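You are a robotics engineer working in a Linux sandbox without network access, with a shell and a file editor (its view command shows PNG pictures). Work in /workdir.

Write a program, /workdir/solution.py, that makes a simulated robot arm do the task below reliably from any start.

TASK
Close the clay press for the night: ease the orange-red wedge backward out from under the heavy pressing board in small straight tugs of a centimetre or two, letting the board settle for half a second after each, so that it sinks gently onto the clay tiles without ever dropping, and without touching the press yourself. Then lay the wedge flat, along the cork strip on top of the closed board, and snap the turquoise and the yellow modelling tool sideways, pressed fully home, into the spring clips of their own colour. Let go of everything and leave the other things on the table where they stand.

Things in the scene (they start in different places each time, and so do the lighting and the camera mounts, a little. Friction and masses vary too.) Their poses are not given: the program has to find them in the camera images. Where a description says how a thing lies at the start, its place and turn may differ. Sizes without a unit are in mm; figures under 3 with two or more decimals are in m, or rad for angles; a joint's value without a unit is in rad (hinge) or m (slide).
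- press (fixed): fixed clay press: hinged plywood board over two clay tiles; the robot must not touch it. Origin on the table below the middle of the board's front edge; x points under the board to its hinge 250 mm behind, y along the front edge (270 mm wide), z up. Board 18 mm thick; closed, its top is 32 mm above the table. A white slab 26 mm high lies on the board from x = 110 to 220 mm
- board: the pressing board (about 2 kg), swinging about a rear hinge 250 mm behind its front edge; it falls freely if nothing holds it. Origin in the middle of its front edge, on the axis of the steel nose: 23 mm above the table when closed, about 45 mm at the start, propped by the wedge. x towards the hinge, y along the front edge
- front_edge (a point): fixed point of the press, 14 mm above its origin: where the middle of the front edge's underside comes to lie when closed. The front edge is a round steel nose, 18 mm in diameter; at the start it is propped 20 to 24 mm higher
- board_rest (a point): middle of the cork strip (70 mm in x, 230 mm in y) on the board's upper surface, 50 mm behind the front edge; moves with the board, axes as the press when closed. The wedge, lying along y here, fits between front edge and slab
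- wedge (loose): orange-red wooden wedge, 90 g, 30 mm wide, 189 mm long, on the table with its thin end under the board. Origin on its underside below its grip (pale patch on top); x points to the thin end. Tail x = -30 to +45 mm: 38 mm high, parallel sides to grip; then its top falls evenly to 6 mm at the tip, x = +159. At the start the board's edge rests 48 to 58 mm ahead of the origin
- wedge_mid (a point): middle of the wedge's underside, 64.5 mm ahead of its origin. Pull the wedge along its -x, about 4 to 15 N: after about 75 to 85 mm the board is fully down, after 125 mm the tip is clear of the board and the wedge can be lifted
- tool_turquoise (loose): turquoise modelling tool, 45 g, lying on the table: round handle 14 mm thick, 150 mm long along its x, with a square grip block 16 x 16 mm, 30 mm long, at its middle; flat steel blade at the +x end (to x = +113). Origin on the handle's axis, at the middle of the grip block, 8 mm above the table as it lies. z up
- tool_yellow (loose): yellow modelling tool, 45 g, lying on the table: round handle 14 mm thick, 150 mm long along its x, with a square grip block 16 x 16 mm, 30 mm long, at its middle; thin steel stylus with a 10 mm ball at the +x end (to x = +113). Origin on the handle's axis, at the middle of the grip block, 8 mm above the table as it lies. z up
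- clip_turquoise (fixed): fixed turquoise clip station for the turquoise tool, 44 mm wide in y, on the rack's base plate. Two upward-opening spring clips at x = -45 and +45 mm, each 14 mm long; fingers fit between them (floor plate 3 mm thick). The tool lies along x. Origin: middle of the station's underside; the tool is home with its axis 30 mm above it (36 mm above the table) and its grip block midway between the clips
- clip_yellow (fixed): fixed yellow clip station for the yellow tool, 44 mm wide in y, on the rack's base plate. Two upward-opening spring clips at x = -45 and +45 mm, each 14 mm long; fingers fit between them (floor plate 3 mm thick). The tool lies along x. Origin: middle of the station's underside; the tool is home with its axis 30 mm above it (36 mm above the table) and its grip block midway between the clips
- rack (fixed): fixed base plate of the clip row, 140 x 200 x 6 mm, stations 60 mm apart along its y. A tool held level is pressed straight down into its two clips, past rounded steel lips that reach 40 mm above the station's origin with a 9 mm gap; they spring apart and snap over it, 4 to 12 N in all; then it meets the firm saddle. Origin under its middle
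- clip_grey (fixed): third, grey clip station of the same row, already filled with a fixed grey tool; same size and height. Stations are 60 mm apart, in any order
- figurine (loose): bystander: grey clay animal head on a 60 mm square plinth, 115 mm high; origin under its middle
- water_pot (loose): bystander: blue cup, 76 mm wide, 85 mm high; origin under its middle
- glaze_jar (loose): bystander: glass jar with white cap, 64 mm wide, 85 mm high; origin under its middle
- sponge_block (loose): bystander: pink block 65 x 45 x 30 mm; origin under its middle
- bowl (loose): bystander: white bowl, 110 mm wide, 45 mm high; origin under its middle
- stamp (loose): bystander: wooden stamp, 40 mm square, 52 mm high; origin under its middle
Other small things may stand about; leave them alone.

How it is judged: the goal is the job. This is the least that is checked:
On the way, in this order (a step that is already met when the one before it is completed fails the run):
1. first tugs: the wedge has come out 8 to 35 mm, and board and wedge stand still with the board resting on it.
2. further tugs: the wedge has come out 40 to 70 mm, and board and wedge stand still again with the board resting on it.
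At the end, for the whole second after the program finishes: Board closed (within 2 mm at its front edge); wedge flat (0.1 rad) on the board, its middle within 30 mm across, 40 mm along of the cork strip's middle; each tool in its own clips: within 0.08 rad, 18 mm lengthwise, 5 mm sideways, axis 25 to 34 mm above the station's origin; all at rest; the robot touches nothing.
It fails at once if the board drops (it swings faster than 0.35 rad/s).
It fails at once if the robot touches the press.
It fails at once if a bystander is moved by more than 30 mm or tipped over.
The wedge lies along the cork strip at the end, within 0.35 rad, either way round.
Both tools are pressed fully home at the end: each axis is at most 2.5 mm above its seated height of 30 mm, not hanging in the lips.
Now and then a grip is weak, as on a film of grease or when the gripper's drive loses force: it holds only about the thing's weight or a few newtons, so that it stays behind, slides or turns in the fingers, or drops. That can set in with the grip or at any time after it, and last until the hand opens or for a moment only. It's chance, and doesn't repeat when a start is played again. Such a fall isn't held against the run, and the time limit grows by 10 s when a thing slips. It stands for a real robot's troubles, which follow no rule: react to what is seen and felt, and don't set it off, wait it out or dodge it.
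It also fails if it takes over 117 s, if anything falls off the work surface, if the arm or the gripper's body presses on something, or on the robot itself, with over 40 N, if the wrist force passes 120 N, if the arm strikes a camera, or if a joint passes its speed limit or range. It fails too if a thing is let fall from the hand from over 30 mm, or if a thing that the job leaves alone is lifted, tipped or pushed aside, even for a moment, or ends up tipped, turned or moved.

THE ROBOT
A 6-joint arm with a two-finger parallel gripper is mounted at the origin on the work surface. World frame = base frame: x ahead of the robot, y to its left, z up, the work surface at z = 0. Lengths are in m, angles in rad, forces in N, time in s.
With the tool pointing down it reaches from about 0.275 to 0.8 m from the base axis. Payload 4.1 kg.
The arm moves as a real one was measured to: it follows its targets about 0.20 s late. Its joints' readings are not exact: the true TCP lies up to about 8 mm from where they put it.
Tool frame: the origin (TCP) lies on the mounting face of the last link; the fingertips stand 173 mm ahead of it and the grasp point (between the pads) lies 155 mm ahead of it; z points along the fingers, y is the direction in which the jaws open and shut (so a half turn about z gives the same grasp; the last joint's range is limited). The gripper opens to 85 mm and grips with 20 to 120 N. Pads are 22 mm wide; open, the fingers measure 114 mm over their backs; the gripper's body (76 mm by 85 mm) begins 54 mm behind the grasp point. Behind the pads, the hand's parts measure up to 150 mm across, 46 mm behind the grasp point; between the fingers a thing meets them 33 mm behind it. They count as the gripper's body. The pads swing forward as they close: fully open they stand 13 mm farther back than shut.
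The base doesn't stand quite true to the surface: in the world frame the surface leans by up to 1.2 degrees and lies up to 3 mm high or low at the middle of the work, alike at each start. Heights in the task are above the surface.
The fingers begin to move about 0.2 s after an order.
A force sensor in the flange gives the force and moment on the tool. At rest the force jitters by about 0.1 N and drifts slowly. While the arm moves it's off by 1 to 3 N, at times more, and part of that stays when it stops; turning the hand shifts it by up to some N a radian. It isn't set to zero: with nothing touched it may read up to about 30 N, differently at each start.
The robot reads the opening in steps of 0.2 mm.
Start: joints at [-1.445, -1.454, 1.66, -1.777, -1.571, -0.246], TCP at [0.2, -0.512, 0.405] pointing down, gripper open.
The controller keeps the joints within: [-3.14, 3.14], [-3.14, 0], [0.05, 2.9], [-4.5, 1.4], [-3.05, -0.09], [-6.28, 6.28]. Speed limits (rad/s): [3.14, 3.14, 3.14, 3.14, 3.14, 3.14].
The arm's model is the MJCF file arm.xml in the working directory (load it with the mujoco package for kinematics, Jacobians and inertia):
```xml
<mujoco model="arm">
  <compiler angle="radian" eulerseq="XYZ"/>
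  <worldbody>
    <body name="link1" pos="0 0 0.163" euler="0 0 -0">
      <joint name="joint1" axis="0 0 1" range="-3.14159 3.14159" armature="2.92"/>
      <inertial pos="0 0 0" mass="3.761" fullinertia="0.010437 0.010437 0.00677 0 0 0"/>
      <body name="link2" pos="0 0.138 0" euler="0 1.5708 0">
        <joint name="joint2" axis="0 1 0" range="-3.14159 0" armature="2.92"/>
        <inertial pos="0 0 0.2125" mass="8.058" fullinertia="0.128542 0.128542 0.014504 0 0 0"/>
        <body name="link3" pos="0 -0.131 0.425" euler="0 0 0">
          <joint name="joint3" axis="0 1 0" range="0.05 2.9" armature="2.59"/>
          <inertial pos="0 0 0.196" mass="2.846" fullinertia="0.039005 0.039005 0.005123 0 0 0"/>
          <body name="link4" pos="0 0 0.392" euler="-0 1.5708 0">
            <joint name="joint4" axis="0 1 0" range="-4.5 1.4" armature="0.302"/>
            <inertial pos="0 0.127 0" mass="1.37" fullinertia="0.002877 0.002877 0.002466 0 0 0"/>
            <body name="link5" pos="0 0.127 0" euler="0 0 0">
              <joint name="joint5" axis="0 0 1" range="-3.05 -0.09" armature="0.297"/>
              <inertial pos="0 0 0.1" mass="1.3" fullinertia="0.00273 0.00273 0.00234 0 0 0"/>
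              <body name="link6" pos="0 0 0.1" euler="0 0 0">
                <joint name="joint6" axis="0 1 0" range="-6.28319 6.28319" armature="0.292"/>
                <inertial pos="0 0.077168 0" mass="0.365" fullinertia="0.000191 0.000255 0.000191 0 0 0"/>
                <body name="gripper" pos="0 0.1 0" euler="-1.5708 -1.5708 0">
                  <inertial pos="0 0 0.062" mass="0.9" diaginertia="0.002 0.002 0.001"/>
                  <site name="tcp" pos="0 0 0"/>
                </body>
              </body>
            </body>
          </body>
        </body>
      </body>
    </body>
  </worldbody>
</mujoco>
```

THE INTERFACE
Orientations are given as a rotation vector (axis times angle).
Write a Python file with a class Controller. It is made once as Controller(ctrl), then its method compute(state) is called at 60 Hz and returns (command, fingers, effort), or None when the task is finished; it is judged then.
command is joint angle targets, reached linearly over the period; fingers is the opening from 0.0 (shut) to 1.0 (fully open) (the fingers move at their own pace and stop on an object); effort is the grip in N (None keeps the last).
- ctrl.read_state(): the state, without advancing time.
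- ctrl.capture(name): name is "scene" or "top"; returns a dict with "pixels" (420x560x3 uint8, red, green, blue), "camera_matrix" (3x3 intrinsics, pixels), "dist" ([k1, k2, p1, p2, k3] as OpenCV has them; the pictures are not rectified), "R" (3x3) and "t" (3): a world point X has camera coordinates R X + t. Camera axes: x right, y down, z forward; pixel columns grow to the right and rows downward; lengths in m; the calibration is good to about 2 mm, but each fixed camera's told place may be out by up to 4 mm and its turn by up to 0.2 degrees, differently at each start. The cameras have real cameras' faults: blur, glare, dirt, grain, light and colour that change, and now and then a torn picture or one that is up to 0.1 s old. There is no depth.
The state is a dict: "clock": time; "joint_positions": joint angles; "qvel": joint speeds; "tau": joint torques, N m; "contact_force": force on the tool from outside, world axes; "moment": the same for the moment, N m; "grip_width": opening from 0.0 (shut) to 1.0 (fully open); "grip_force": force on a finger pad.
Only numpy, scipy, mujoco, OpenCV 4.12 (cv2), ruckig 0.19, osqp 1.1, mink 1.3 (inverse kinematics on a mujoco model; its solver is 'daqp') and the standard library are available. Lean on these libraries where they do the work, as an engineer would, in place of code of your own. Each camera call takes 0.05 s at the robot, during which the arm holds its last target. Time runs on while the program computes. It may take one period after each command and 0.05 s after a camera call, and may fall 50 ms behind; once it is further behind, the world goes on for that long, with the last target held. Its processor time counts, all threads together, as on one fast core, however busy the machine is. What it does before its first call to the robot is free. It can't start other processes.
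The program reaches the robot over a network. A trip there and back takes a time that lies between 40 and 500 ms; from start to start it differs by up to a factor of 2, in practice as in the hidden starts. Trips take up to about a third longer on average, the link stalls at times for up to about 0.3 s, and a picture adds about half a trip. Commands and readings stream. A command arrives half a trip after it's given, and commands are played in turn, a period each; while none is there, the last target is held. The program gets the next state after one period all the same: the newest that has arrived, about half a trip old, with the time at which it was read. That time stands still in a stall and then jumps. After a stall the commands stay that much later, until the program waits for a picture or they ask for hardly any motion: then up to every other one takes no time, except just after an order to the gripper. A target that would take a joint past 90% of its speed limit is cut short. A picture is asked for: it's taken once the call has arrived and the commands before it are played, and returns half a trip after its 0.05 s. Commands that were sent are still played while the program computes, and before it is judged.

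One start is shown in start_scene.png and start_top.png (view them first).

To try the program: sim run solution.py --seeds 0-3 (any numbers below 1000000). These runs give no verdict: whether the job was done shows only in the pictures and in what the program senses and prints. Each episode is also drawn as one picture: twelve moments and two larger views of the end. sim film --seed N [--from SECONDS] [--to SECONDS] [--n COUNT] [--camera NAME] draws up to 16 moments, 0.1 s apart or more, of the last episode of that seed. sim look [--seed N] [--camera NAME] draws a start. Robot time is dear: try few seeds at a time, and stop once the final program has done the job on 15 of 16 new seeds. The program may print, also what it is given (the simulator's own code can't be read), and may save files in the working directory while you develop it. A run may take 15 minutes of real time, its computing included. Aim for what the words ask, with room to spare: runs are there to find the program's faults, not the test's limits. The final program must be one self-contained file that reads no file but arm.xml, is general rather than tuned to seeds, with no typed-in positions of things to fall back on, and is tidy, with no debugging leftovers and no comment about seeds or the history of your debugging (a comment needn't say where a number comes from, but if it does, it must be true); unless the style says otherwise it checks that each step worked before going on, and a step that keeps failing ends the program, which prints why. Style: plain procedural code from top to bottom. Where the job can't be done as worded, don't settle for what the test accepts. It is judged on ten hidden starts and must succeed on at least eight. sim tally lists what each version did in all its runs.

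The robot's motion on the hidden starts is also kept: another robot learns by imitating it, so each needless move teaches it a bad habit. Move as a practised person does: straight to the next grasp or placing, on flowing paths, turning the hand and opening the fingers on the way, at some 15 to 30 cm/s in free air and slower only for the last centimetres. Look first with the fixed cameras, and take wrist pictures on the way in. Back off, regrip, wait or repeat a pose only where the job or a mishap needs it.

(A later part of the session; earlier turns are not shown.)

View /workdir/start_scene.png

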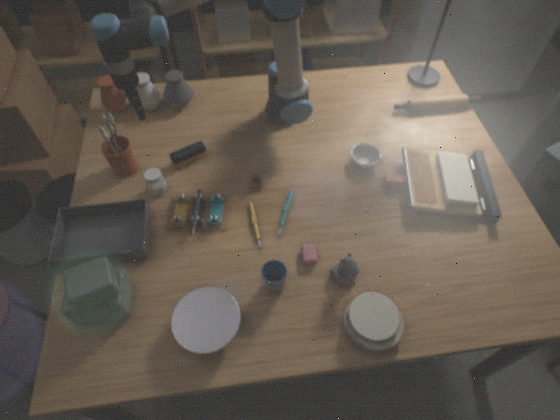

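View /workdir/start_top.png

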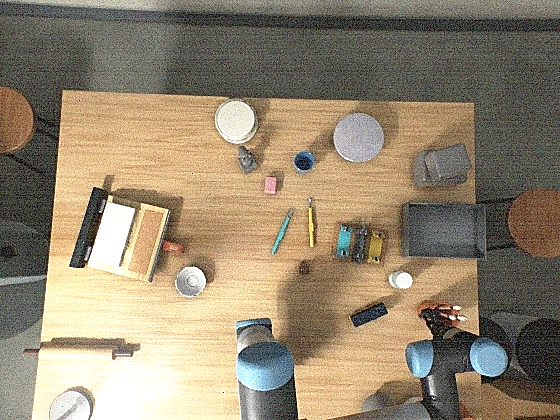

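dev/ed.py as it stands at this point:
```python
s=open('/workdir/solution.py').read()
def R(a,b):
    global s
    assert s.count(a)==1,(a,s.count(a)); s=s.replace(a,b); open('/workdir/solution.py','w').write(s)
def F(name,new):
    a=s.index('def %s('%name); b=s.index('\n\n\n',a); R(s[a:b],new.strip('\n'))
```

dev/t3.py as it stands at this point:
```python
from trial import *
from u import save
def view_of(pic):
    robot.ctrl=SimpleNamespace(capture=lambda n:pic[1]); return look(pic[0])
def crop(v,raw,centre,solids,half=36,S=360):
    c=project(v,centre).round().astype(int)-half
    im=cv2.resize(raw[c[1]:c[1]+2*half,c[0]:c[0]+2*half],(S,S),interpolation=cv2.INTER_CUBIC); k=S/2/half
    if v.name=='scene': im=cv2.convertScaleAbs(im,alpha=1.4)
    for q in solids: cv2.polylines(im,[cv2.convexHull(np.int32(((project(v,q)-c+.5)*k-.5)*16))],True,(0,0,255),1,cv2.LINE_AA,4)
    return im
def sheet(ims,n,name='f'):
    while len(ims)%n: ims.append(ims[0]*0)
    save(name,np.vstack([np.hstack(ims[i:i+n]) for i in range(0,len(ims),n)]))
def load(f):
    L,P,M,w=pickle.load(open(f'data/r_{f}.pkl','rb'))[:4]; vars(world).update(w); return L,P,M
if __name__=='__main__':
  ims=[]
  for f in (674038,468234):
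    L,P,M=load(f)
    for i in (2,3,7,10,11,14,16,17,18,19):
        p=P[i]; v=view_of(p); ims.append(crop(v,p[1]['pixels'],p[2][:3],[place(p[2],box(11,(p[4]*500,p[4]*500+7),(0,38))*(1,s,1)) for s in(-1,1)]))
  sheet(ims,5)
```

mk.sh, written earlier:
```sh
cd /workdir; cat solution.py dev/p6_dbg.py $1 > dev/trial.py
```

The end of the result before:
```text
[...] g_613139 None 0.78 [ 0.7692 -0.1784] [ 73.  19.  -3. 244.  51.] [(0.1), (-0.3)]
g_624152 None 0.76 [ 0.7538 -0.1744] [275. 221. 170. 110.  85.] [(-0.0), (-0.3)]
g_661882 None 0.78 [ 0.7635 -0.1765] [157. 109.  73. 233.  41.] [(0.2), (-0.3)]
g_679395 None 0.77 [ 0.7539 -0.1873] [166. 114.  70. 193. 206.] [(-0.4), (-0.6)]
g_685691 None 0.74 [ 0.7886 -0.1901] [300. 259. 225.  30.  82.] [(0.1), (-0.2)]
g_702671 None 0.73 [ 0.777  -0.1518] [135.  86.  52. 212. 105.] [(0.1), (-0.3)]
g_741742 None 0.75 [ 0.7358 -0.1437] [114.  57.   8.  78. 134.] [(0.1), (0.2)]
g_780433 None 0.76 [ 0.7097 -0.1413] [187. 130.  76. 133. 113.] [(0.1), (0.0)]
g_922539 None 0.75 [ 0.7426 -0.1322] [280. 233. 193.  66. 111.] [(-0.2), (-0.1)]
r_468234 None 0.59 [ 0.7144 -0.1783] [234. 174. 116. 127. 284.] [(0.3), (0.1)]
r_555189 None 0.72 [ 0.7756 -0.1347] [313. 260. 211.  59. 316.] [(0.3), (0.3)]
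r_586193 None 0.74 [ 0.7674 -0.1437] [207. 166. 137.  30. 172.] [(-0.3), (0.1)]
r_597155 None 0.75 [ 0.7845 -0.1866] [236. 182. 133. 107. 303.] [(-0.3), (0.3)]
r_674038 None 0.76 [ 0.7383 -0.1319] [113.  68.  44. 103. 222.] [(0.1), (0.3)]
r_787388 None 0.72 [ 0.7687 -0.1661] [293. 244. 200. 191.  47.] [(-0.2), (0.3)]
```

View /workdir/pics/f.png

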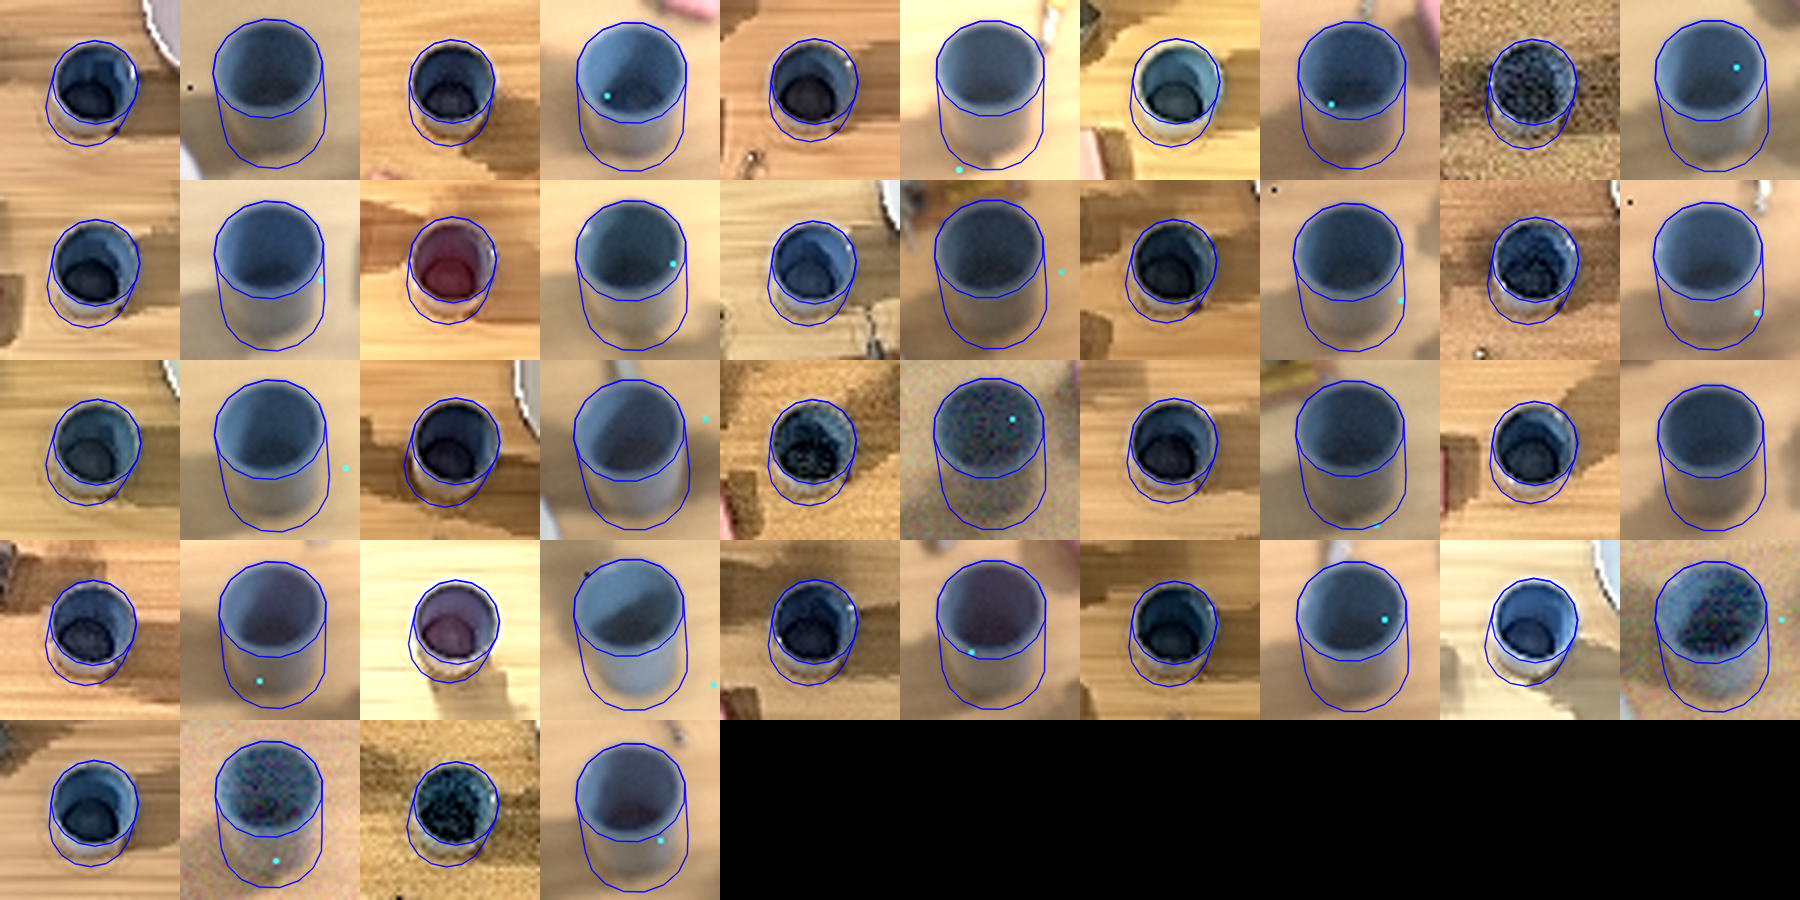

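```bash
cd /workdir/dev; python - <<'E'
from ed import R,F
R('rod(0, 85, 38, 16)[:, ::-1]), ("blue"','np.vstack([rod(0, 0, 29, 16), rod(85, 85, 38, 16)])[:, ::-1]),\n       ("blue"')
F("berth",'''
def tip_room(tool):
    """Distance of a tool's tip from the cup's rim, seen from above."""
    return np.inf if world.cup is None else np.linalg.norm((shifted(tool, 113 * MM) - world.cup)[:2]) - 38 * MM


def berth(colour):
    """Where the tool is to lie: midway in its clips, or set back or turned about if its tip lacks room."""
    seat = world.seats[colour]
    for back in range(8 if colour in world.jams else 0, 13, 2):
        tool = shifted(seat, -back * MM)
        if tip_room(tool) > 2 * MM:   # the cup narrows below its rim
            return tool
    return seat + pose(yaw=np.pi)
''')
R("def inspect_grip(colour, fingers):","def inspect_grip(colour, proper):")
R("Look at the hand beside the clips.","Look at the hand beside the clips, where the tool should have the pose `proper`.")
R("    proper = shifted(told, -fingers[X], aside, -fingers[Z])\n","    proper = proper + shifted(told, 0, aside) - told\n")
R("tool, seat = world.tools[colour], world.seats[colour]","tool, seat = world.tools[colour], berth(colour)")
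R("left = shifted(seat, 0, 1) - seat","left = shifted(world.rack, 0, 1) - world.rack")
R("""    # Stop a little short,""","""    over = at_height(home, TRAVEL_Z)
    if tip_room(seat) < 20 * MM:   # come down aslant, past the cup's rim
        over += shifted(seat, -20 * MM) - seat
    # Stop a little short,""")
R("short = at_height(home, TRAVEL_Z) + left * np.copysign(50 * MM, local(seat, robot.target[:3])[Y])","short = over + left * np.copysign(50 * MM, (robot.target - over) @ left)")
R("inspect_grip(colour, fingers)","inspect_grip(colour, seat + short - home)")
R("[(at_height(goal, TRAVEL_Z), FAST, 45 * MM)]","[(over - left * aside, FAST, 45 * MM)]")
R("""caught on its clips.")
            continue
""","""caught on its clips.")
            world.jams.append(colour)
            break
""")
R("""        if not there:
            continue
        aside""","""        if not there:   # the grip failed for a moment only
            continue
        aside""")
R('    world.stowed = ["grey"]','    world.stowed, world.jams = ["grey"], []')
R("""        yield from release(robot.opening or TOOL_OPENING)
""","""        yield from release(robot.opening or TOOL_OPENING)
        if world.jams.count(colour) > 2:
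            raise Failure(f"the {colour} tool keeps catching on its clips")
""")
R('tool slipped; looking for it.','tool needs a new grip; looking for it.')
R("abs(crept) > 12 * MM","abs(crept) > 13 * MM")
E
cd ..; sh dev/mk.sh;  sim run dev/trial.py --seeds 102,104,107,108 | grep -v "fit inspect"; cat solution.py
```

```text
seed 102: ran (46.16 s, 0.54 s of it while the program computed)
  peaks (forces smoothed over 0.04 s; joint_speed as a share of its limit): {'wrist_N': 38.06, 'joint_speed': 0.63}
  printed:
    16.63 ease_wedge_out [[2, 2, 2, 2, 2, 1, 2], [-1, 0, 1, 2, 2, 4, 4]]
    18.23   fit carry_wedge [ 0.8 -0.  -2.2] [ 0.    -0.056] [0.44 0.1 ]
    21.52   fit carry_wedge [0.2 1.9 0. ] [0. 0.] [0.46 0.34]
    21.52 carry_wedge True
    29.13 inspect_grip [ 1.4 -2.7]
    32.72 press_home home lips 33.2 side 0.0 end F [-15.6  10.9  33.2] M [ 3.16  4.34 -0.07] dz 2.2
    38.48 inspect_grip [0.8 0.5]
    42.47 press_home home lips 6.0 side -0.4 end F [-8.9  3.9 18.9] M [ 1.17  2.54 -0.04] dz -0.1
    Done.
    log data/r_613139.pkl
seed 104: ran (45.6 s, 0.81 s of it while the program computed)
  peaks (forces smoothed over 0.04 s; joint_speed as a share of its limit): {'wrist_N': 31.58, 'joint_speed': 0.61}
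  printed:
    17.18 ease_wedge_out [[3, 1, 2, 2, 2, 2, 1], [-2, -2, -1, -1, 0, 0, 1]]
    18.78   fit carry_wedge [ 0.5  0.  -2.2] [ 0.    -0.024] [0.54 0.1 ]
    22.10   fit carry_wedge [ 5.5 -2.7  0. ] [0. 0.] [0.56 0.34]
    22.10 carry_wedge True
    28.36 inspect_grip [ 1.6 -7.1]
    32.20 press_home home lips 5.2 side 2.2 end F [-8.6  8.1 18.4] M [ 2.42  2.52 -0.08] dz 0.1
    37.95 inspect_grip [ 0.9 -1. ]
    41.84 press_home home lips 5.1 side 1.5 end F [-10.3   8.1  20.8] M [ 2.23  2.86 -0.08] dz 0.0
    Done.
    log data/r_741742.pkl
seed 107: ran (39.28 s, 0.47 s of it while the program computed)
  peaks (forces smoothed over 0.04 s; joint_speed as a share of its limit): {'wrist_N': 5.19, 'joint_speed': 0.2}
  printed:
    The yellow tool lies in the wedge's way; putting it away first.
    7.92 inspect_grip [-1.3  inf]
    The yellow tool needs a new grip; looking for it.
    12.11 lies_below [ 0.5027 -0.0315  0.008  -0.0444  0.      0.    ]
    16.87 inspect_grip [-1.6  inf]
    The yellow tool needs a new grip; looking for it.
    21.21 lies_below [ 0.5021 -0.0321  0.008   0.0288  0.      0.    ]
    The yellow tool needs a new grip; looking for it.
    29.14 lies_below [ 0.504  -0.0317  0.008   0.035   0.      0.    ]
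    33.11 inspect_grip [-1.6  inf]
    The yellow tool needs a new grip; looking for it.
    37.45 lies_below [ 0.5042 -0.0324  0.008   0.0492  0.      0.    ]
    Giving up: cannot get the yellow tool into its clips.
    log data/r_780433.pkl
seed 108: ran (46.62 s, 0.39 s of it while the program computed)
  peaks (forces smoothed over 0.04 s; joint_speed as a share of its limit): {'wrist_N': 32.21, 'joint_speed': 0.64}
  printed:
    16.97 ease_wedge_out [[2, 2, 2, 2, 2, 1, 1], [0, 1, 1, 0, 1, 1, 0]]
    18.62   fit carry_wedge [ 2.7 -0.  -1.8] [ 0. -0.] [0.46 0.09]
    21.98   fit carry_wedge [ 3.6 -8.3  0. ] [0. 0.] [0.44 0.35]
    21.98 carry_wedge True
    28.73 inspect_grip [-0.9 -4.8]
    32.72 press_home home lips 5.6 side -1.2 end F [-9.1  4.8 19.5] M [ 1.51  2.66 -0.02] dz 0.3
    38.87 inspect_grip [-0.7 -0.3]
    42.78 press_home home lips 5.3 side 0.6 end F [-10.2   6.   20.3] M [ 1.63  2.89 -0.03] dz 0.1
    Done.
    log data/r_679395.pkl
seed 102 drawn, picture: /workdir/pics/film_51_102.png
seed 104 drawn, picture: /workdir/pics/film_51_104.png
seed 107 drawn, picture: /workdir/pics/film_51_107.png
seed 108 drawn, picture: /workdir/pics/film_51_108.png
4 run
"""Close the clay press, lay the wedge on it and clip the two modelling tools home.

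Everything is planned in the table frame (the base frame, levelled so that the table is z = 0).
A pose is [x, y, z, yaw, pitch, roll]. The hand's pose is that of the point between the shut
fingertips, with z up the fingers and y along the jaws. Steps that take time are generators,
which yield one command per control period.
"""
from itertools import permutations, product
from types import SimpleNamespace

import cv2
import mink
import mujoco
import numpy as np
import ruckig
from scipy import fft
from scipy.spatial.transform import Rotation

cv2.setNumThreads(1)

MM = 1e-3
DT = 1 / 60
X, Y, Z, YAW, PITCH, ROLL = range(6)
CAMERAS = ("top", "scene")
COLOURS = ("turquoise", "yellow")

# The table in the base frame, measured once by touching it with the fingertips.
TABLE_R = Rotation.from_rotvec([-0.0062, 0.0138, 0]).as_matrix()
TABLE_T = np.array([0, 0, 9.1 * MM])
# Where the cameras see the fingers, on average, relative to where the joint readings put them.
ARM_OFFSET = np.array([-6.5, 3.0, 0]) * MM
# How much further left the fingertips arrive in the clips than the hand is seen above them.
SIGHT_BIAS = 1.8 * MM

FINGER_LENGTH = 173 * MM
STROKE = 85 * MM
FAST = 0.28                    # m/s in free air
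TRAVEL_Z = 125 * MM            # above the tallest bystander
INNER_REACH = 0.3              # about as near the base as the hand can point down
TRIES = 4

BOARD_TOP = 32 * MM
WEDGE_MID = 64.5 * MM
WEDGE_WIDTH = 30 * MM
WEDGE_GRIP = (5 * MM, 0, 18 * MM)   # fingertips in the wedge's frame
WEDGE_OPENING = 60 * MM
WEDGE_EFFORT = 45
TUG = 19 * MM
TIP_CLEAR = 130 * MM           # pull after which the wedge may be lifted

TOOL_WIDTH = 16 * MM
TOOL_GRIP = (4 * MM, 0, -5.5 * MM)  # fingertips in the tool's frame, towards its heavier end
TOOL_OPENING = 44 * MM
TOOL_EFFORT = 40
SEAT_Z = 36 * MM               # axis of a tool that is home
LIPS_Z = 53 * MM               # axis of a tool that lies on the lips
FIRM = 15                      # N, more than the lips can resist
JAMMED = 17                    # N, too much before the saddle is reached

robot = SimpleNamespace()      # link, kinematics, newest state and last orders
world = SimpleNamespace()      # what the cameras have found


class Failure(Exception):
    """A step cannot be done; the message says why."""


# ---------------------------------------------------------------- geometry

def pose(x=0.0, y=0.0, z=0.0, yaw=0.0, pitch=0.0, roll=0.0):
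    return np.array([x, y, z, yaw, pitch, roll], float)


def rotation(p):
    return Rotation.from_euler("ZYX", p[3:]).as_matrix()


def place(p, points):
    """Points given in the frame of pose p, in the table frame."""
    return np.asarray(points, float) @ rotation(p).T + p[:3]


def local(p, points):
    """Points given in the table frame, in the frame of pose p."""
    return (np.asarray(points, float) - p[:3]) @ rotation(p)


def shifted(p, x=0.0, y=0.0, z=0.0):
    """Pose p moved along its own axes."""
    return np.r_[place(p, (x, y, z)), p[3:]]


def at_height(p, z):
    """The level pose at height z above the place of p."""
    return pose(p[X], p[Y], z, p[YAW])


def wrap(angle, period=2 * np.pi):
    return (angle + period / 2) % period - period / 2


def box(*spans):
    """Corners of a box. Each span is (low, high) or a half size, in mm."""
    return np.array(list(product(*[(-s, s) if np.isscalar(s) else s for s in spans]))) * MM


def rod(start, end, radius, sides=8):
    """Corners of a round bar along x, sizes in mm."""
    turns = np.arange(sides) * 2 * np.pi / sides
    return np.array([(x, radius * np.cos(a), radius * np.sin(a)) for x in (start, end) for a in turns]) * MM


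# ---------------------------------------------------------------- models
# A model is a list of (paint, corners of a convex solid); later solids cover earlier ones.

# Rough colours relative to the table, in the channels of look(). They only guide the search.
TINTS = {
    "table": (0, 0, 0), "turquoise": (-0.75, -0.3, -0.05), "yellow": (-0.04, 0.4, -0.03),
    "grey": (-0.17, -0.3, -0.2), "brown": (0.14, 0.03, -0.15), "orange": (0.38, 0, -0.05),
    "pale": (-0.05, -0.05, 0.08), "cork": (0.05, 0, -0.02), "white": (-0.16, -0.23, 0.08),
    "plywood": (-0.06, -0.04, 0.02), "steel": (-0.12, -0.24, -0.08), "shade": (0.05, -0.03, -0.18),
    "wedge top": (0.3, -0.03, -0.03), "slope": (0.3, -0.03, -0.03), "blue": (-0.5, -0.6, -0.2),
}
BOARD = [("steel", rod(-135, 135, 9)[:, [1, 0, 2]]), ("plywood", box((0, 240), 135, 9)),
         ("cork", box((15, 85), 115, (9, 10))), ("white", box((110, 220), 107, (9, 35)))]
PRESS_PLAN = [("shade", box((-45, 0), 130, 0)), ("brown", box((-80, -10), 45, 0)), *BOARD[:3],
              ("shade", box((98, 110), 107, 0)), ("shade", box((224, 255), 140, 0)),
              ("steel", box((255, 280), 145, 0)), BOARD[3]]
WEDGE = [("orange", np.vstack([box((-30, 45), 15, (0, 38)), box((159, 159), 15, (0, 6))])),
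         ("slope", np.vstack([box((45, 45), 15, (38, 38)), box((159, 159), 15, (6, 6))])),
         ("wedge top", box((-30, 45), 15, (38, 38))), ("pale", box(15, 9, (38, 38)))]
FINGER = [box(11, (8, 18), (0, 42)), np.vstack([box(18, (12, 21), (45, 45)), box(18, (8, 16), (100, 100))]),
          np.vstack([box(8, (18, 38), (43, 43)), box(8, (53, 61), (82, 82))]), box(8, (30, 61), (90, 93))]
HAND = [("black", part * (1, side, 1)) for part in FINGER for side in (-1, 1)] + [   # shut on a tool
    ("black", box(10, 31, (92, 130))), ("black", rod(106, 150, 38)[:, ::-1]),
    ("steel", rod(130, 173, 38)[:, ::-1]), ("wrist", rod(173, 230, 39)[:, ::-1])]
TOOL_END = [("steel", box((75, 113), 5, 1))]
CUP = [("steel", np.vstack([rod(0, 0, 29, 16), rod(85, 85, 38, 16)])[:, ::-1]),
       ("blue", rod(85, 85, 38, 16)[:, ::-1])]
WEDGE_CHANNELS = (1, 0.4, 0.3)     # mostly redness, which the shadows around it leave alone
TOOL_CHANNELS = (1, 1, 0.3)


def handle_model(colour):
    return [(colour, rod(-75, 75, 7)), (colour, box(15, 8, 8))]


def rack_plates(order):
    return [("brown", box(70, 100, (0, 6)))] + [
        (colour, box(58, (y - 22, y + 22), (6, 9))) for colour, y in zip(order, (-60, 0, 60))]


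def rack_model(order):
    model = rack_plates(order)
    for colour, y in zip(order, (-60, 0, 60)):
        for x in ((-52, -38), (38, 52)):
            model += [(colour, box(x, (y - 20, y + 20), (9, 28))),
                      ("lips", box(x, (y - 12, y + 12), (30, 46))),
                      ("saddle", box(x, (y - 4.5, y + 4.5), (29, 44)))]
        if colour == "grey":
            model.append(("grey tool", rod(-75, 75, 7) + (0, y * MM, SEAT_Z)))
    return model


def hand_solids():
    """Outline of the fingers, the gripper's body and the wrist, where they now stand."""
    w = width() / MM / 2
    finger = [box(14, (w - 2, w + 13), (-3, 42)), box(20, (0, w + 18), (42, 100)),
              np.vstack([box(12, (0, w + 33), (40, 40)), box(12, (0, 70), (78, 105))])]
    solids = [part * (1, side, 1) for part in finger for side in (-1, 1)] + [rod(100, 340, 43)[:, ::-1]]
    return [place(robot.target, solid) for solid in solids]


# ---------------------------------------------------------------- seeing

def look(name):
    """Take a picture. Its channels are log(red/green), log(green/blue) and a faint log(brightness)."""
    shot = robot.ctrl.capture(name)
    pixels = shot["pixels"].astype(np.float32)
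    median = cv2.medianBlur(pixels, 3)
    stuck = np.ptp(pixels - median, axis=2) > 90
    pixels[stuck] = median[stuck]
    logs = np.log(cv2.GaussianBlur(pixels, (0, 0), 0.7) + 10)
    R = np.array(shot["R"])
    return SimpleNamespace(
        name=name, image=cv2.transform(logs, np.array([[1, -1, 0], [0, 1, -1], [0.1, 0.1, 0.1]])),
        glare=pixels.max(2) > 250, K=np.array(shot["camera_matrix"]), dist=np.array(shot["dist"], float),
        R=R @ TABLE_R, t=R @ TABLE_T + shot["t"])


def changes(view):
    """The view with the backdrop taken away."""
    return SimpleNamespace(**{**vars(view), "image": view.image - world.backdrop[view.name]})


def project(view, points):
    """Pixels of table-frame points, allowing for what is known of the camera's misplacement."""
    seen = (points + world.camera_shift[view.name]) @ view.R.T + view.t
    uv = seen[..., :2] / seen[..., 2:]
    r2 = (uv * uv).sum(-1, keepdims=True)
    k1, k2, _, _, k3 = view.dist
    return uv * (1 + r2 * (k1 + r2 * (k2 + r2 * k3))) * np.diag(view.K)[:2] + view.K[:2, 2]


def sample(view, grid):
    """The picture's colours at a 2-D array of points."""
    return cv2.remap(view.image, project(view, grid).astype(np.float32), None, cv2.INTER_LINEAR,
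                     borderMode=cv2.BORDER_REPLICATE)


def search(views, patterns, z, yaws, cell, channels=(1, 1, 1), centre=(0.5, 0.0), reach=(0.32, 0.58)):
    """Correlate flat patterns with plan views at height z. Returns the best (score, pose, index)."""
    shape = [fft.next_fast_len(int(2 * r / cell), True) for r in reach]
    axes = [c + (np.arange(n) - n // 2) * cell for c, n in zip(centre, shape)]
    grid = np.stack(np.meshgrid(*axes, [z], indexing="ij"), -1)[:, :, 0]
    spectra = []
    for view in views:
        plan = (sample(view, grid) * np.float32(channels)).transpose(2, 0, 1).copy()
        spectra.append((fft.rfft2(plan), fft.rfft2((plan ** 2).sum(0))))
    best = (-1, None, None)
    for (index, pattern), yaw in product(enumerate(patterns), yaws):
        # The kernel is drawn half a turn round, so that convolving with it correlates.
        kernel, R = np.zeros((*shape, 4), np.float32), rotation(pose(yaw=yaw + np.pi))
        for paint, corners in pattern:
            cells = ((corners @ R.T)[:, :2] / cell + np.array(shape) // 2)[:, ::-1]
            tint = (*np.multiply(TINTS[paint], channels).tolist(), 1)
            cv2.fillConvexPoly(kernel, cv2.convexHull(np.int32(cells * 16)), tint, shift=4)
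        kernel = fft.ifftshift(kernel.transpose(2, 0, 1).copy(), (1, 2))
        area = float(kernel[3].sum())
        kernel[:3] -= kernel[3] * (kernel[:3].sum((1, 2), keepdims=True) / area)
        energy = float((kernel[:3] ** 2).sum())
        kernel = fft.rfft2(kernel)
        score = 0
        for plan, squares in spectra:
            spread = fft.irfft2(squares * kernel[3], shape) - (fft.irfft2(plan * kernel[3], shape) ** 2).sum(0) / area
            match = fft.irfft2((plan * kernel[:3]).sum(0), shape) / (0.5 * (energy + spread))
            score += (0.7 * cv2.dilate(match, None) + 0.3 * match) / len(views)   # views may be a cell apart
        peak = np.unravel_index(score.argmax(), shape)
        if score[peak] > best[0]:
            best = (float(score[peak]), pose(*grid[peak], yaw), index)
    return best


def outline(view, corners):
    return cv2.convexHull(np.int32(project(view, corners).round()))


def coverage(view, corners, pixels):
    """How much of each pixel a convex solid covers, with softly blurred edges."""
    uv = project(view, corners)
    hull = uv[cv2.convexHull(uv.astype(np.float32), returnPoints=False)[:, 0]]
    edges = np.diff(hull, axis=0, append=hull[:1])
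    normals = edges[:, ::-1] * (-1, 1) / (np.hypot(*edges.T)[:, None] + 1e-9)
    depth = (normals @ pixels - (normals * hull).sum(1)[:, None]).min(0)
    return 0.5 + 0.5 * np.tanh(depth / 1.2)


def fit(views, model, guesses, free, channels=(1, 1, 1), hidden=(), cluttered=False):
    """Refine the best guess of a pose along its own `free` axes until the drawn model matches the pictures.

    The paints' colours and the background's are solved for in each picture, so the light does not
    matter. Pixels behind the `hidden` solids are ignored. A `cluttered` background is taken from
< truncated lines 324-702 >
...  tip = place(seen, (159 * MM, 0, 0))
    if gripping(WEDGE_WIDTH) and shows(colours, "orange") and (tip[Z] > BOARD_TOP + 10 * MM or over_board(tip)):
        rest = shifted(cork(), -WEDGE_MID)
        slid = local(droops[0], seen[:3])[X]
        goal = pose(*place(rest, fingers + (-slid, 0, 1.2 * MM)), source[YAW] + wrap(rest[YAW] - world.wedge[YAW]))
        load = gauge()
        yield from move((at_height(goal, lifted[Z]), FAST, 20 * MM), (goal + pose(z=8 * MM), 0.15, 4 * MM),
                        (goal, 0.025, 0), stop=lambda: dropped() or load() > 12)
        if not dropped() and np.linalg.norm((robot.target - goal)[:3]) < 20 * MM:
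            yield from hold(0.1)
            yield from release(WEDGE_WIDTH + 20 * MM)
            seen, colours = fit([look("scene")], WEDGE, [rest], (X, Y), WEDGE_CHANNELS, hand_solids())
            return (shows(colours, "slope") or shows(colours, "orange")) and on_cork(seen)
    if not dropped():
        yield from move((lifted, FAST, 5 * MM), (source, 0.06, 0), stop=dropped)
    return False


def find_wedge_again(last):
    """Pose of the wedge that left the hand at about pose `last`: on the table, on the board or leaning."""
    views = [look(name) for name in CAMERAS]
    pattern = [("table", box((-45, 174), 32, 0))] + WEDGE
    underside = box((-30, 159), 15, 0)
    guesses = []
    for z, pitch in ((0, 0), (BOARD_TOP, 0), (25 * MM, -0.28), (25 * MM, 0.28)):
        _, rough, _ = search(views, [pattern], z + 15 * MM, last[YAW] + np.arange(-1.3, 1.3, 0.1),
                             6 * MM, WEDGE_CHANNELS, centre=last[:2], reach=(0.28, 0.28))
        middle = pose(*shifted(rough, WEDGE_MID)[:2], z, rough[YAW], pitch)
        free = (X, Y, Z, YAW, PITCH) if pitch else (X, Y, YAW)
        wedge, _ = fit(views, WEDGE, [shifted(middle, x * MM - WEDGE_MID) for x in (-16, 0, 16)], free, WEDGE_CHANNELS)
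        if z == 0 or over_board(place(wedge, underside)).any():   # only the board can hold it up
            guesses.append(wedge)
    wedge, colours = fit(views, WEDGE, guesses, (X, Y, YAW), WEDGE_CHANNELS)
    if not shows(colours, "orange"):
        raise Failure("cannot find the wedge again")
    if abs(wedge[PITCH]) < 0.1:
        return at_height(wedge, BOARD_TOP if shifted(wedge, WEDGE_MID)[Z] > BOARD_TOP / 2 else 0)
    lowest = place(wedge, underside)[:, Z].min()
    return wedge - pose(z=lowest if lowest < 12 * MM else 0)


def lay_wedge():
    """Lay the wedge, which is in hand, along the cork strip."""
    for attempt in range(TRIES):
        heading = world.wedge[YAW] - robot.target[YAW]
        if holding(WEDGE_WIDTH) and (yield from carry_wedge()):
            return
        on_its_side = attempt > 0 and width() > WEDGE_WIDTH + 5 * MM
        yield from release(WEDGE_OPENING)
        if on_its_side or attempt == TRIES - 1:
            raise Failure("the wedge has fallen on its side" if on_its_side else "the wedge keeps slipping")

        print("The wedge slipped on its way to the cork strip; looking for it.")
        last = robot.target + pose(yaw=heading)
        wedge, height = lies_below(WEDGE, "orange", WEDGE_CHANNELS, world.wedge), last[Z]
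        if wedge is None:
            yield from stand_back()
            wedge, height = find_wedge_again(last), TRAVEL_Z
        world.wedge = wedge
        if on_cork(wedge):
            return
        grasps = [shifted(wedge, x * MM, 0, WEDGE_GRIP[Z]) for x in (20, 5, -15, 35, 50)]
        yield from move(*arch(clear_grasp(grasps, (WEDGE_OPENING, 44 * MM), "wedge"), height))
        yield from grip(WEDGE_WIDTH, WEDGE_EFFORT)


# ---------------------------------------------------------------- the tools

def in_wedge_lane(colour):
    """Whether the wedge's tail would run into this tool on its way out."""
    axis = place(world.tools[colour], np.linspace((-75 * MM, 0, 0), (110 * MM, 0, 0), 60))
    x, y, _ = local(world.wedge, axis).T
    return np.any((x > -TIP_CLEAR - 50 * MM) & (np.abs(y) < 28 * MM))


def tip_room(tool):
    """Distance of a tool's tip from the cup's rim, seen from above."""
    return np.inf if world.cup is None else np.linalg.norm((shifted(tool, 113 * MM) - world.cup)[:2]) - 38 * MM


def berth(colour):
    """Where the tool is to lie: midway in its clips, or set back or turned about if its tip lacks room."""
    seat = world.seats[colour]
    for back in range(8 if colour in world.jams else 0, 13, 2):
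        tool = shifted(seat, -back * MM)
        if tip_room(tool) > 2 * MM:   # the cup narrows below its rim
            return tool
    return seat + pose(yaw=np.pi)


def inspect_grip(colour, proper):
    """Look at the hand beside the clips, where the tool should have the pose `proper`.

    Returns how far it truly is to the left of its readings, and how far the tool's front end seems
    to have crept forward in the fingers by sliding or turning (infinite if it is not seen).
    """
    view = look("scene")
    told = pose(*robot.target[:3], world.rack[YAW])
    seen, _ = fit([view], HAND, [told], (X, Y), (1, 1, 0.6), cluttered=True,
                  hidden=[place(told, rod(215, 400, 70)[:, ::-1])])
    aside = local(told, seen[:3])[Y]
    proper = proper + shifted(told, 0, aside) - told
    guesses = [shifted(proper, x * MM) for x in range(-60, 50, 6)]
    tool, colours = fit([view], TOOL_END + handle_model(colour), guesses, (X, Y), TOOL_CHANNELS,
                        hand_solids(), cluttered=True)
    return aside + SIGHT_BIAS, local(proper, tool[:3])[X] if shows(colours, colour) else np.inf


def press_home(home, approach, dropped=lambda: False):
    """After the approach, press down to the hand's pose `home`. Returns "home", "jammed", "soft" or "dropped"."""
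    load = gauge()
    above = home + pose(z=LIPS_Z - SEAT_Z + 1 * MM)
    if (yield from move(*approach, (above, 0.2, 1.5 * MM), (home, 0.013, 0), stop=lambda: load() > JAMMED or dropped())):
        yield from move((home - pose(z=3 * MM), 0.002, 0), stop=lambda: load() > FIRM)
    firm = yield from hold(0.8, lambda: load() > FIRM or dropped())
    lost, reached = dropped(), hand()[Z]
    if load() > FIRM and reached > robot.target[Z] + 2.5 * MM:   # stopped early by something hard: ease off
        yield from move((at_height(robot.target, reached - 1.5 * MM), 0.1, 0))
    if lost or not firm:
        return "dropped" if lost else "soft"
    # Firm resistance well below the lips is the saddle, even if the tool has sunk a little in the fingers.
    return "home" if reached < home[Z] + 7 * MM else "jammed"


def push_with_fingertips(above):
    """Push a tool that lies in its clips home with the fingers shut. Returns whether it was felt to be home."""
    yield from move(*arch(at_height(above, LIPS_Z + 18 * MM), max(robot.target[Z], LIPS_Z + 18 * MM)))
    robot.opening = 0.0
    yield from hold(1.5, lambda: width() < 3 * MM)
    return (yield from press_home(at_height(above, SEAT_Z + TOOL_WIDTH / 2), [])) == "home"


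def clip_tool(colour):
    """Take the gripped tool to its clips and press it in. Returns whether it was felt to be home."""
    def dropped():
        return not holding(TOOL_WIDTH)

    tool, seat = world.tools[colour], berth(colour)
    fingers = local(tool, robot.target[:3])
    left = shifted(world.rack, 0, 1) - world.rack
    home = pose(*place(seat, fingers), robot.target[YAW] + wrap(seat[YAW] - tool[YAW]))
    over = at_height(home, TRAVEL_Z)
    if tip_room(seat) < 20 * MM:   # come down aslant, past the cup's rim
        over += shifted(seat, -20 * MM) - seat
    # Stop a little short, where the tool is not seen against the station of its own colour.
    short = over + left * np.copysign(50 * MM, (robot.target - over) @ left)
    crept = 0
    fits_between_clips = abs(fingers[X]) < 18 * MM
    for _ in range(3 if fits_between_clips else 0):
        there = yield from move(*arch(short), stop=lambda: not gripping(TOOL_WIDTH))
        if (yield from hold(0.35, dropped)):
            return False
        if not gripping(TOOL_WIDTH):
            break
        if not there:   # the grip failed for a moment only
            continue
        aside, crept = inspect_grip(colour, seat + short - home)
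        if abs(crept) > 13 * MM:
            break
        goal = home - left * aside
        result = yield from press_home(goal, [(over - left * aside, FAST, 45 * MM)], dropped)
        if result == "jammed":
            print(f"The {colour} tool caught on its clips.")
            world.jams.append(colour)
            break
        yield from release(TOOL_OPENING)
        if result == "soft":
            print(f"The {colour} tool slid in the fingers; pushing it home with the fingertips.")
            return (yield from push_with_fingertips(goal))
        return result == "home"

    # It needs a new grip. Lay it where it first lay, coming down away from its low end so that the table levels it.
    world.tools[colour] = world.tool_spots[colour]
    spot = shifted(world.tools[colour], *fingers) + pose(z=3 * MM)
    above = shifted(spot, np.sign(crept) * 60 * MM if np.isfinite(crept) else 0, 0, 100 * MM)
    above[YAW] = spot[YAW] = home[YAW] + wrap(spot[YAW] - seat[YAW])
    load = gauge()
    yield from move(*arch(above)[:2], (spot, 0.07, 0), stop=lambda: dropped() or load() > FIRM)
    return False


def find_tool_again(colour, last):
    """Pose of a tool that left the hand at about pose `last`: in its clips, on the rack or on the table."""
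    views = [look(name) for name in CAMERAS]
    news = [changes(view) for view in views]
    model = handle_model(colour)
    score, rough = max((find_tool(news, colour, z * MM, centre=last[:2], reach=(0.22, 0.36)) for z in (8, 28, 48)),
                       key=lambda found: found[0])

    # Over its own station the search misses it: only the handle's ends stand out, against the rack's plate.
    tint = np.subtract(TINTS[colour], TINTS["brown"])
    ends = np.array([[(side * x, 0, 0) for x in (64, 68, 72)] for side in (-1, 1)]) * MM
    seated = [shifted(world.seats[colour], x * MM, 0, z) for x in range(-20, 21, 5) for z in (0, LIPS_Z - SEAT_Z)]
    ends_show = max(np.mean([sample(view, place(p, ends)) @ tint for view in news]) for p in seated)
    if score < 0.45 and ends_show > 0.17 * tint @ tint:
        return fit(views, model, seated, (X,), TOOL_CHANNELS, cluttered=True)[0]

    guesses = [shifted(rough, x * MM) + pose(pitch=pitch) for pitch in (-0.3, 0, 0.3) for x in (-20, 0, 20)]
    tool, colours = fit(views, model, guesses, (X, Y, Z, YAW, PITCH), TOOL_CHANNELS, cluttered=True)
    if score < 0.2 or not shows(colours, colour):
        raise Failure(f"cannot find the {colour} tool again")
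    x, y, _ = np.abs(local(world.rack, place(tool, np.linspace((-75 * MM, 0, 0), (75 * MM, 0, 0), 9)))).T
    if np.any((x < 70 * MM) & (y < 100 * MM)) or tool[Z] > 25 * MM:
        tool[Z] = max(tool[Z] - 5 * MM, 12 * MM)   # the pictures tell height poorly, and a deep grip is the safer one
    else:
        tool, _ = fit(views, model, [at_height(tool, TOOL_WIDTH / 2)], (X, Y, YAW), TOOL_CHANNELS, cluttered=True)
    return steel_end_first(views, tool)


def in_clips(tool, seat):
    x, y, _ = np.abs(local(seat, tool[:3]))
    return x < 12 * MM and y < 3 * MM and abs(wrap(tool[YAW] - seat[YAW])) < 0.05


def pick_tool(colour, height):
    """Travel to a tool at this height and grip it, by its block if there is room. Returns whether it is held."""
    tool = world.tools[colour]
    others = [(world.tools[c], box((-77, 115), 10, 10)) for c in COLOURS if c != colour and c not in world.stowed]
    grasps = [shifted(tool, TOOL_GRIP[X] + x * MM, y * MM, TOOL_GRIP[Z] + z * MM)
              for y in (0, 2, -2) for z in (0, 6) for x in (0, -10, 10, -20, 25, -45, 45, -70, 62)]
    grasp = clear_grasp(grasps, (TOOL_OPENING, 23 * MM), f"{colour} tool", others)
    if tool[Z] > TOOL_WIDTH / 2 + MM:   # it has fallen onto something: feel the way down
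        yield from move(*arch(grasp + pose(z=38 * MM)))
        load = gauge()
        if not (yield from move((grasp, 0.008, 0), stop=lambda: load() > 7)):
            return False
    else:
        yield from move(*arch(grasp, height))
    return (yield from grip(TOOL_WIDTH, TOOL_EFFORT))


def stow_tool(colour):
    """Pick a tool up and snap it into the clips of its colour."""
    height = TRAVEL_Z
    for _ in range(TRIES):
        if in_clips(world.tools[colour], world.seats[colour]):
            robot.opening = 0.0
            home = yield from push_with_fingertips(nearest_grasp(world.tools[colour]))
        else:
            home = (yield from pick_tool(colour, height)) and (yield from clip_tool(colour))
        if home:
            world.stowed.append(colour)
            return

        print(f"The {colour} tool needs a new grip; looking for it.")
        last = robot.target
        yield from release(robot.opening or TOOL_OPENING)
        if world.jams.count(colour) > 2:
            raise Failure(f"the {colour} tool keeps catching on its clips")
        tool, height = lies_below(TOOL_END + handle_model(colour), colour, TOOL_CHANNELS, world.tools[colour]), last[Z]
        if tool is None or tool[Z] > TOOL_WIDTH:
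            yield from stand_back()
            tool, height = find_tool_again(colour, last), TRAVEL_Z
        world.tools[colour] = tool
    raise Failure(f"cannot get the {colour} tool into its clips")


# ---------------------------------------------------------------- the job

def job():
    try:
        for _ in range(TRIES):
            missing = survey()
            if not missing:
                break
        else:
            raise Failure(f"cannot find {missing}")

        for colour in filter(in_wedge_lane, COLOURS):
            print(f"The {colour} tool lies in the wedge's way; putting it away first.")
            yield from stow_tool(colour)
        yield from ease_wedge_out()
        yield from lay_wedge()
        for colour in sorted(COLOURS, key=lambda c: np.linalg.norm((world.tools[c] - robot.target)[:2])):
            if colour not in world.stowed:
                yield from stow_tool(colour)
        yield from move((at_height(robot.target, TRAVEL_Z), FAST, 0))
        yield from hold(1.0, arrived)
        print("Done.")
    except Failure as reason:
        print(f"Giving up: {reason}.")


class Controller:
    def __init__(self, ctrl):
        robot.ctrl = ctrl
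        robot.model = mujoco.MjModel.from_xml_path("arm.xml")
        robot.data = mujoco.MjData(robot.model)
        robot.joints = mink.Configuration(robot.model)
        robot.task = mink.FrameTask("tcp", "site", position_cost=1.0, orientation_cost=0.3)
        robot.opening, robot.effort = STROKE, TOOL_EFFORT
        self.steps = None

    def compute(self, state):
        robot.state = state
        if self.steps is None:
            robot.joints.update(state["joint_positions"])
            robot.target = hand()
            self.steps = job()
        return next(self.steps, None)
```

```bash
cd /workdir; cp data/r_780433.pkl data/r_9.pkl; cat > dev/t19.py <<'E'
from t3 import *
import trial,glob
f0=fit; last=[]
def ff(*a,**k): r=f0(*a,**k); last.append(r); return r
trial.fit=ff; ims=[]
for f in [9]+[g[7:-4] for g in sorted(glob.glob('data/r_??????.pkl'))]:
    L,P,M=load(f); o=[]
    for p in [p for p in P[2:] if abs(p[2][2]-.125)<1e-4 and p[4]<.02][:2]:
        robot.target=p[2]; robot.state={'grip_width':p[4]/STROKE}; robot.ctrl=SimpleNamespace(capture=lambda n:p[1])
        c=min(COLOURS,key=lambda c:abs(local(world.seats[c],p[2][:3])[1]-.05))
        r=inspect_grip(c,shifted(pose(*p[2][:3],world.rack[3]),-.004,0,.0055)); o+=[c[0],(np.array(r)*1e3).round(1),last[-1][1][c].round(2)]
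        ims.append(crop(view_of(p),p[1]['pixels'],p[2][:3]+[.03,0,0],[place(last[-1][0],q) for _,q in handle_model(c)[:1]],25,225))
    print(f,*o)
sheet(ims,8)
E
python dev/t19.py
```

View /workdir/pics/f.png

```text
9 y [-1.3  inf] [-0.03  0.02  0.09] y [-1.6  inf] [-0.03  0.03  0.11]
410028 t [-0.5 -6.6] [-0.66 -0.53 -0.02] y [-0.2  1.5] [-0.04  0.32 -0.02]
429886 y [ 2.  -1.6] [-0.08  0.29  0.02] y [3.1 2.4] [-0.08  0.29  0.02]
468234 y [ 4.6 -1.8] [-0.04  0.32  0.02] t [ 4.6 -3.9] [-0.7  -0.31  0.02]
482965 y [3.6 1.6] [-0.06  0.31  0.02] t [ 2.5 -8.9] [-0.66 -0.19  0.05]
508723 y [ 1.2 -0.8] [-0.03  0.3  -0.03] t [ 1.4 -5.6] [-0.52 -0.03  0.09]
554790 t [ 3.3 -7.8] [-0.68 -0.46  0.02] y [3.2 2.1] [0.16 0.59 0.11]
555189 y [-0.3  1.4] [-0.    0.35  0.13] t [-0.7 -2.2] [-0.63 -0.04  0.06]
586193 y [ 0.8 -0.3] [0.07 0.54 0.13] t [ 1.1 -6.2] [-0.7  -0.27  0.04]
597155 y [-0.4  5.7] [-0.01  0.3   0.07] t [-0.3 -4.2] [-0.57 -0.01  0.13]
613139 t [ 1.4 -2.7] [-0.52 -0.    0.09] y [0.8 0.5] [-0.01  0.29 -0.05]
674038 y [1.  0.8] [0.13 0.56 0.1 ] t [ 1.7 -3.1] [-0.56 -0.47  0.03]
679395 t [-0.9 -4.8] [-0.57 -0.02  0.13] y [-0.7 -0.3] [-0.03  0.31 -0.  ]
702671 y [-1.8  3.7] [0.35 0.38 0.09] t [-1.6 -3. ] [-0.41 -0.04  0.12]
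741742 t [ 1.6 -7.1] [-0.63 -0.53 -0.02] y [ 0.9 -1. ] [-0.    0.28 -0.04]
780433 y [-1.3  inf] [-0.03  0.02  0.09] y [-1.6  inf] [-0.03  0.03  0.11]
787388 t [ 2.6 -4.1] [-0.61 -0.04  0.09] y [3.1 1.9] [-0.01  0.33  0.09]
922539 t [-0.4 -7. ] [-0.66 -0.26 -0.06]
```

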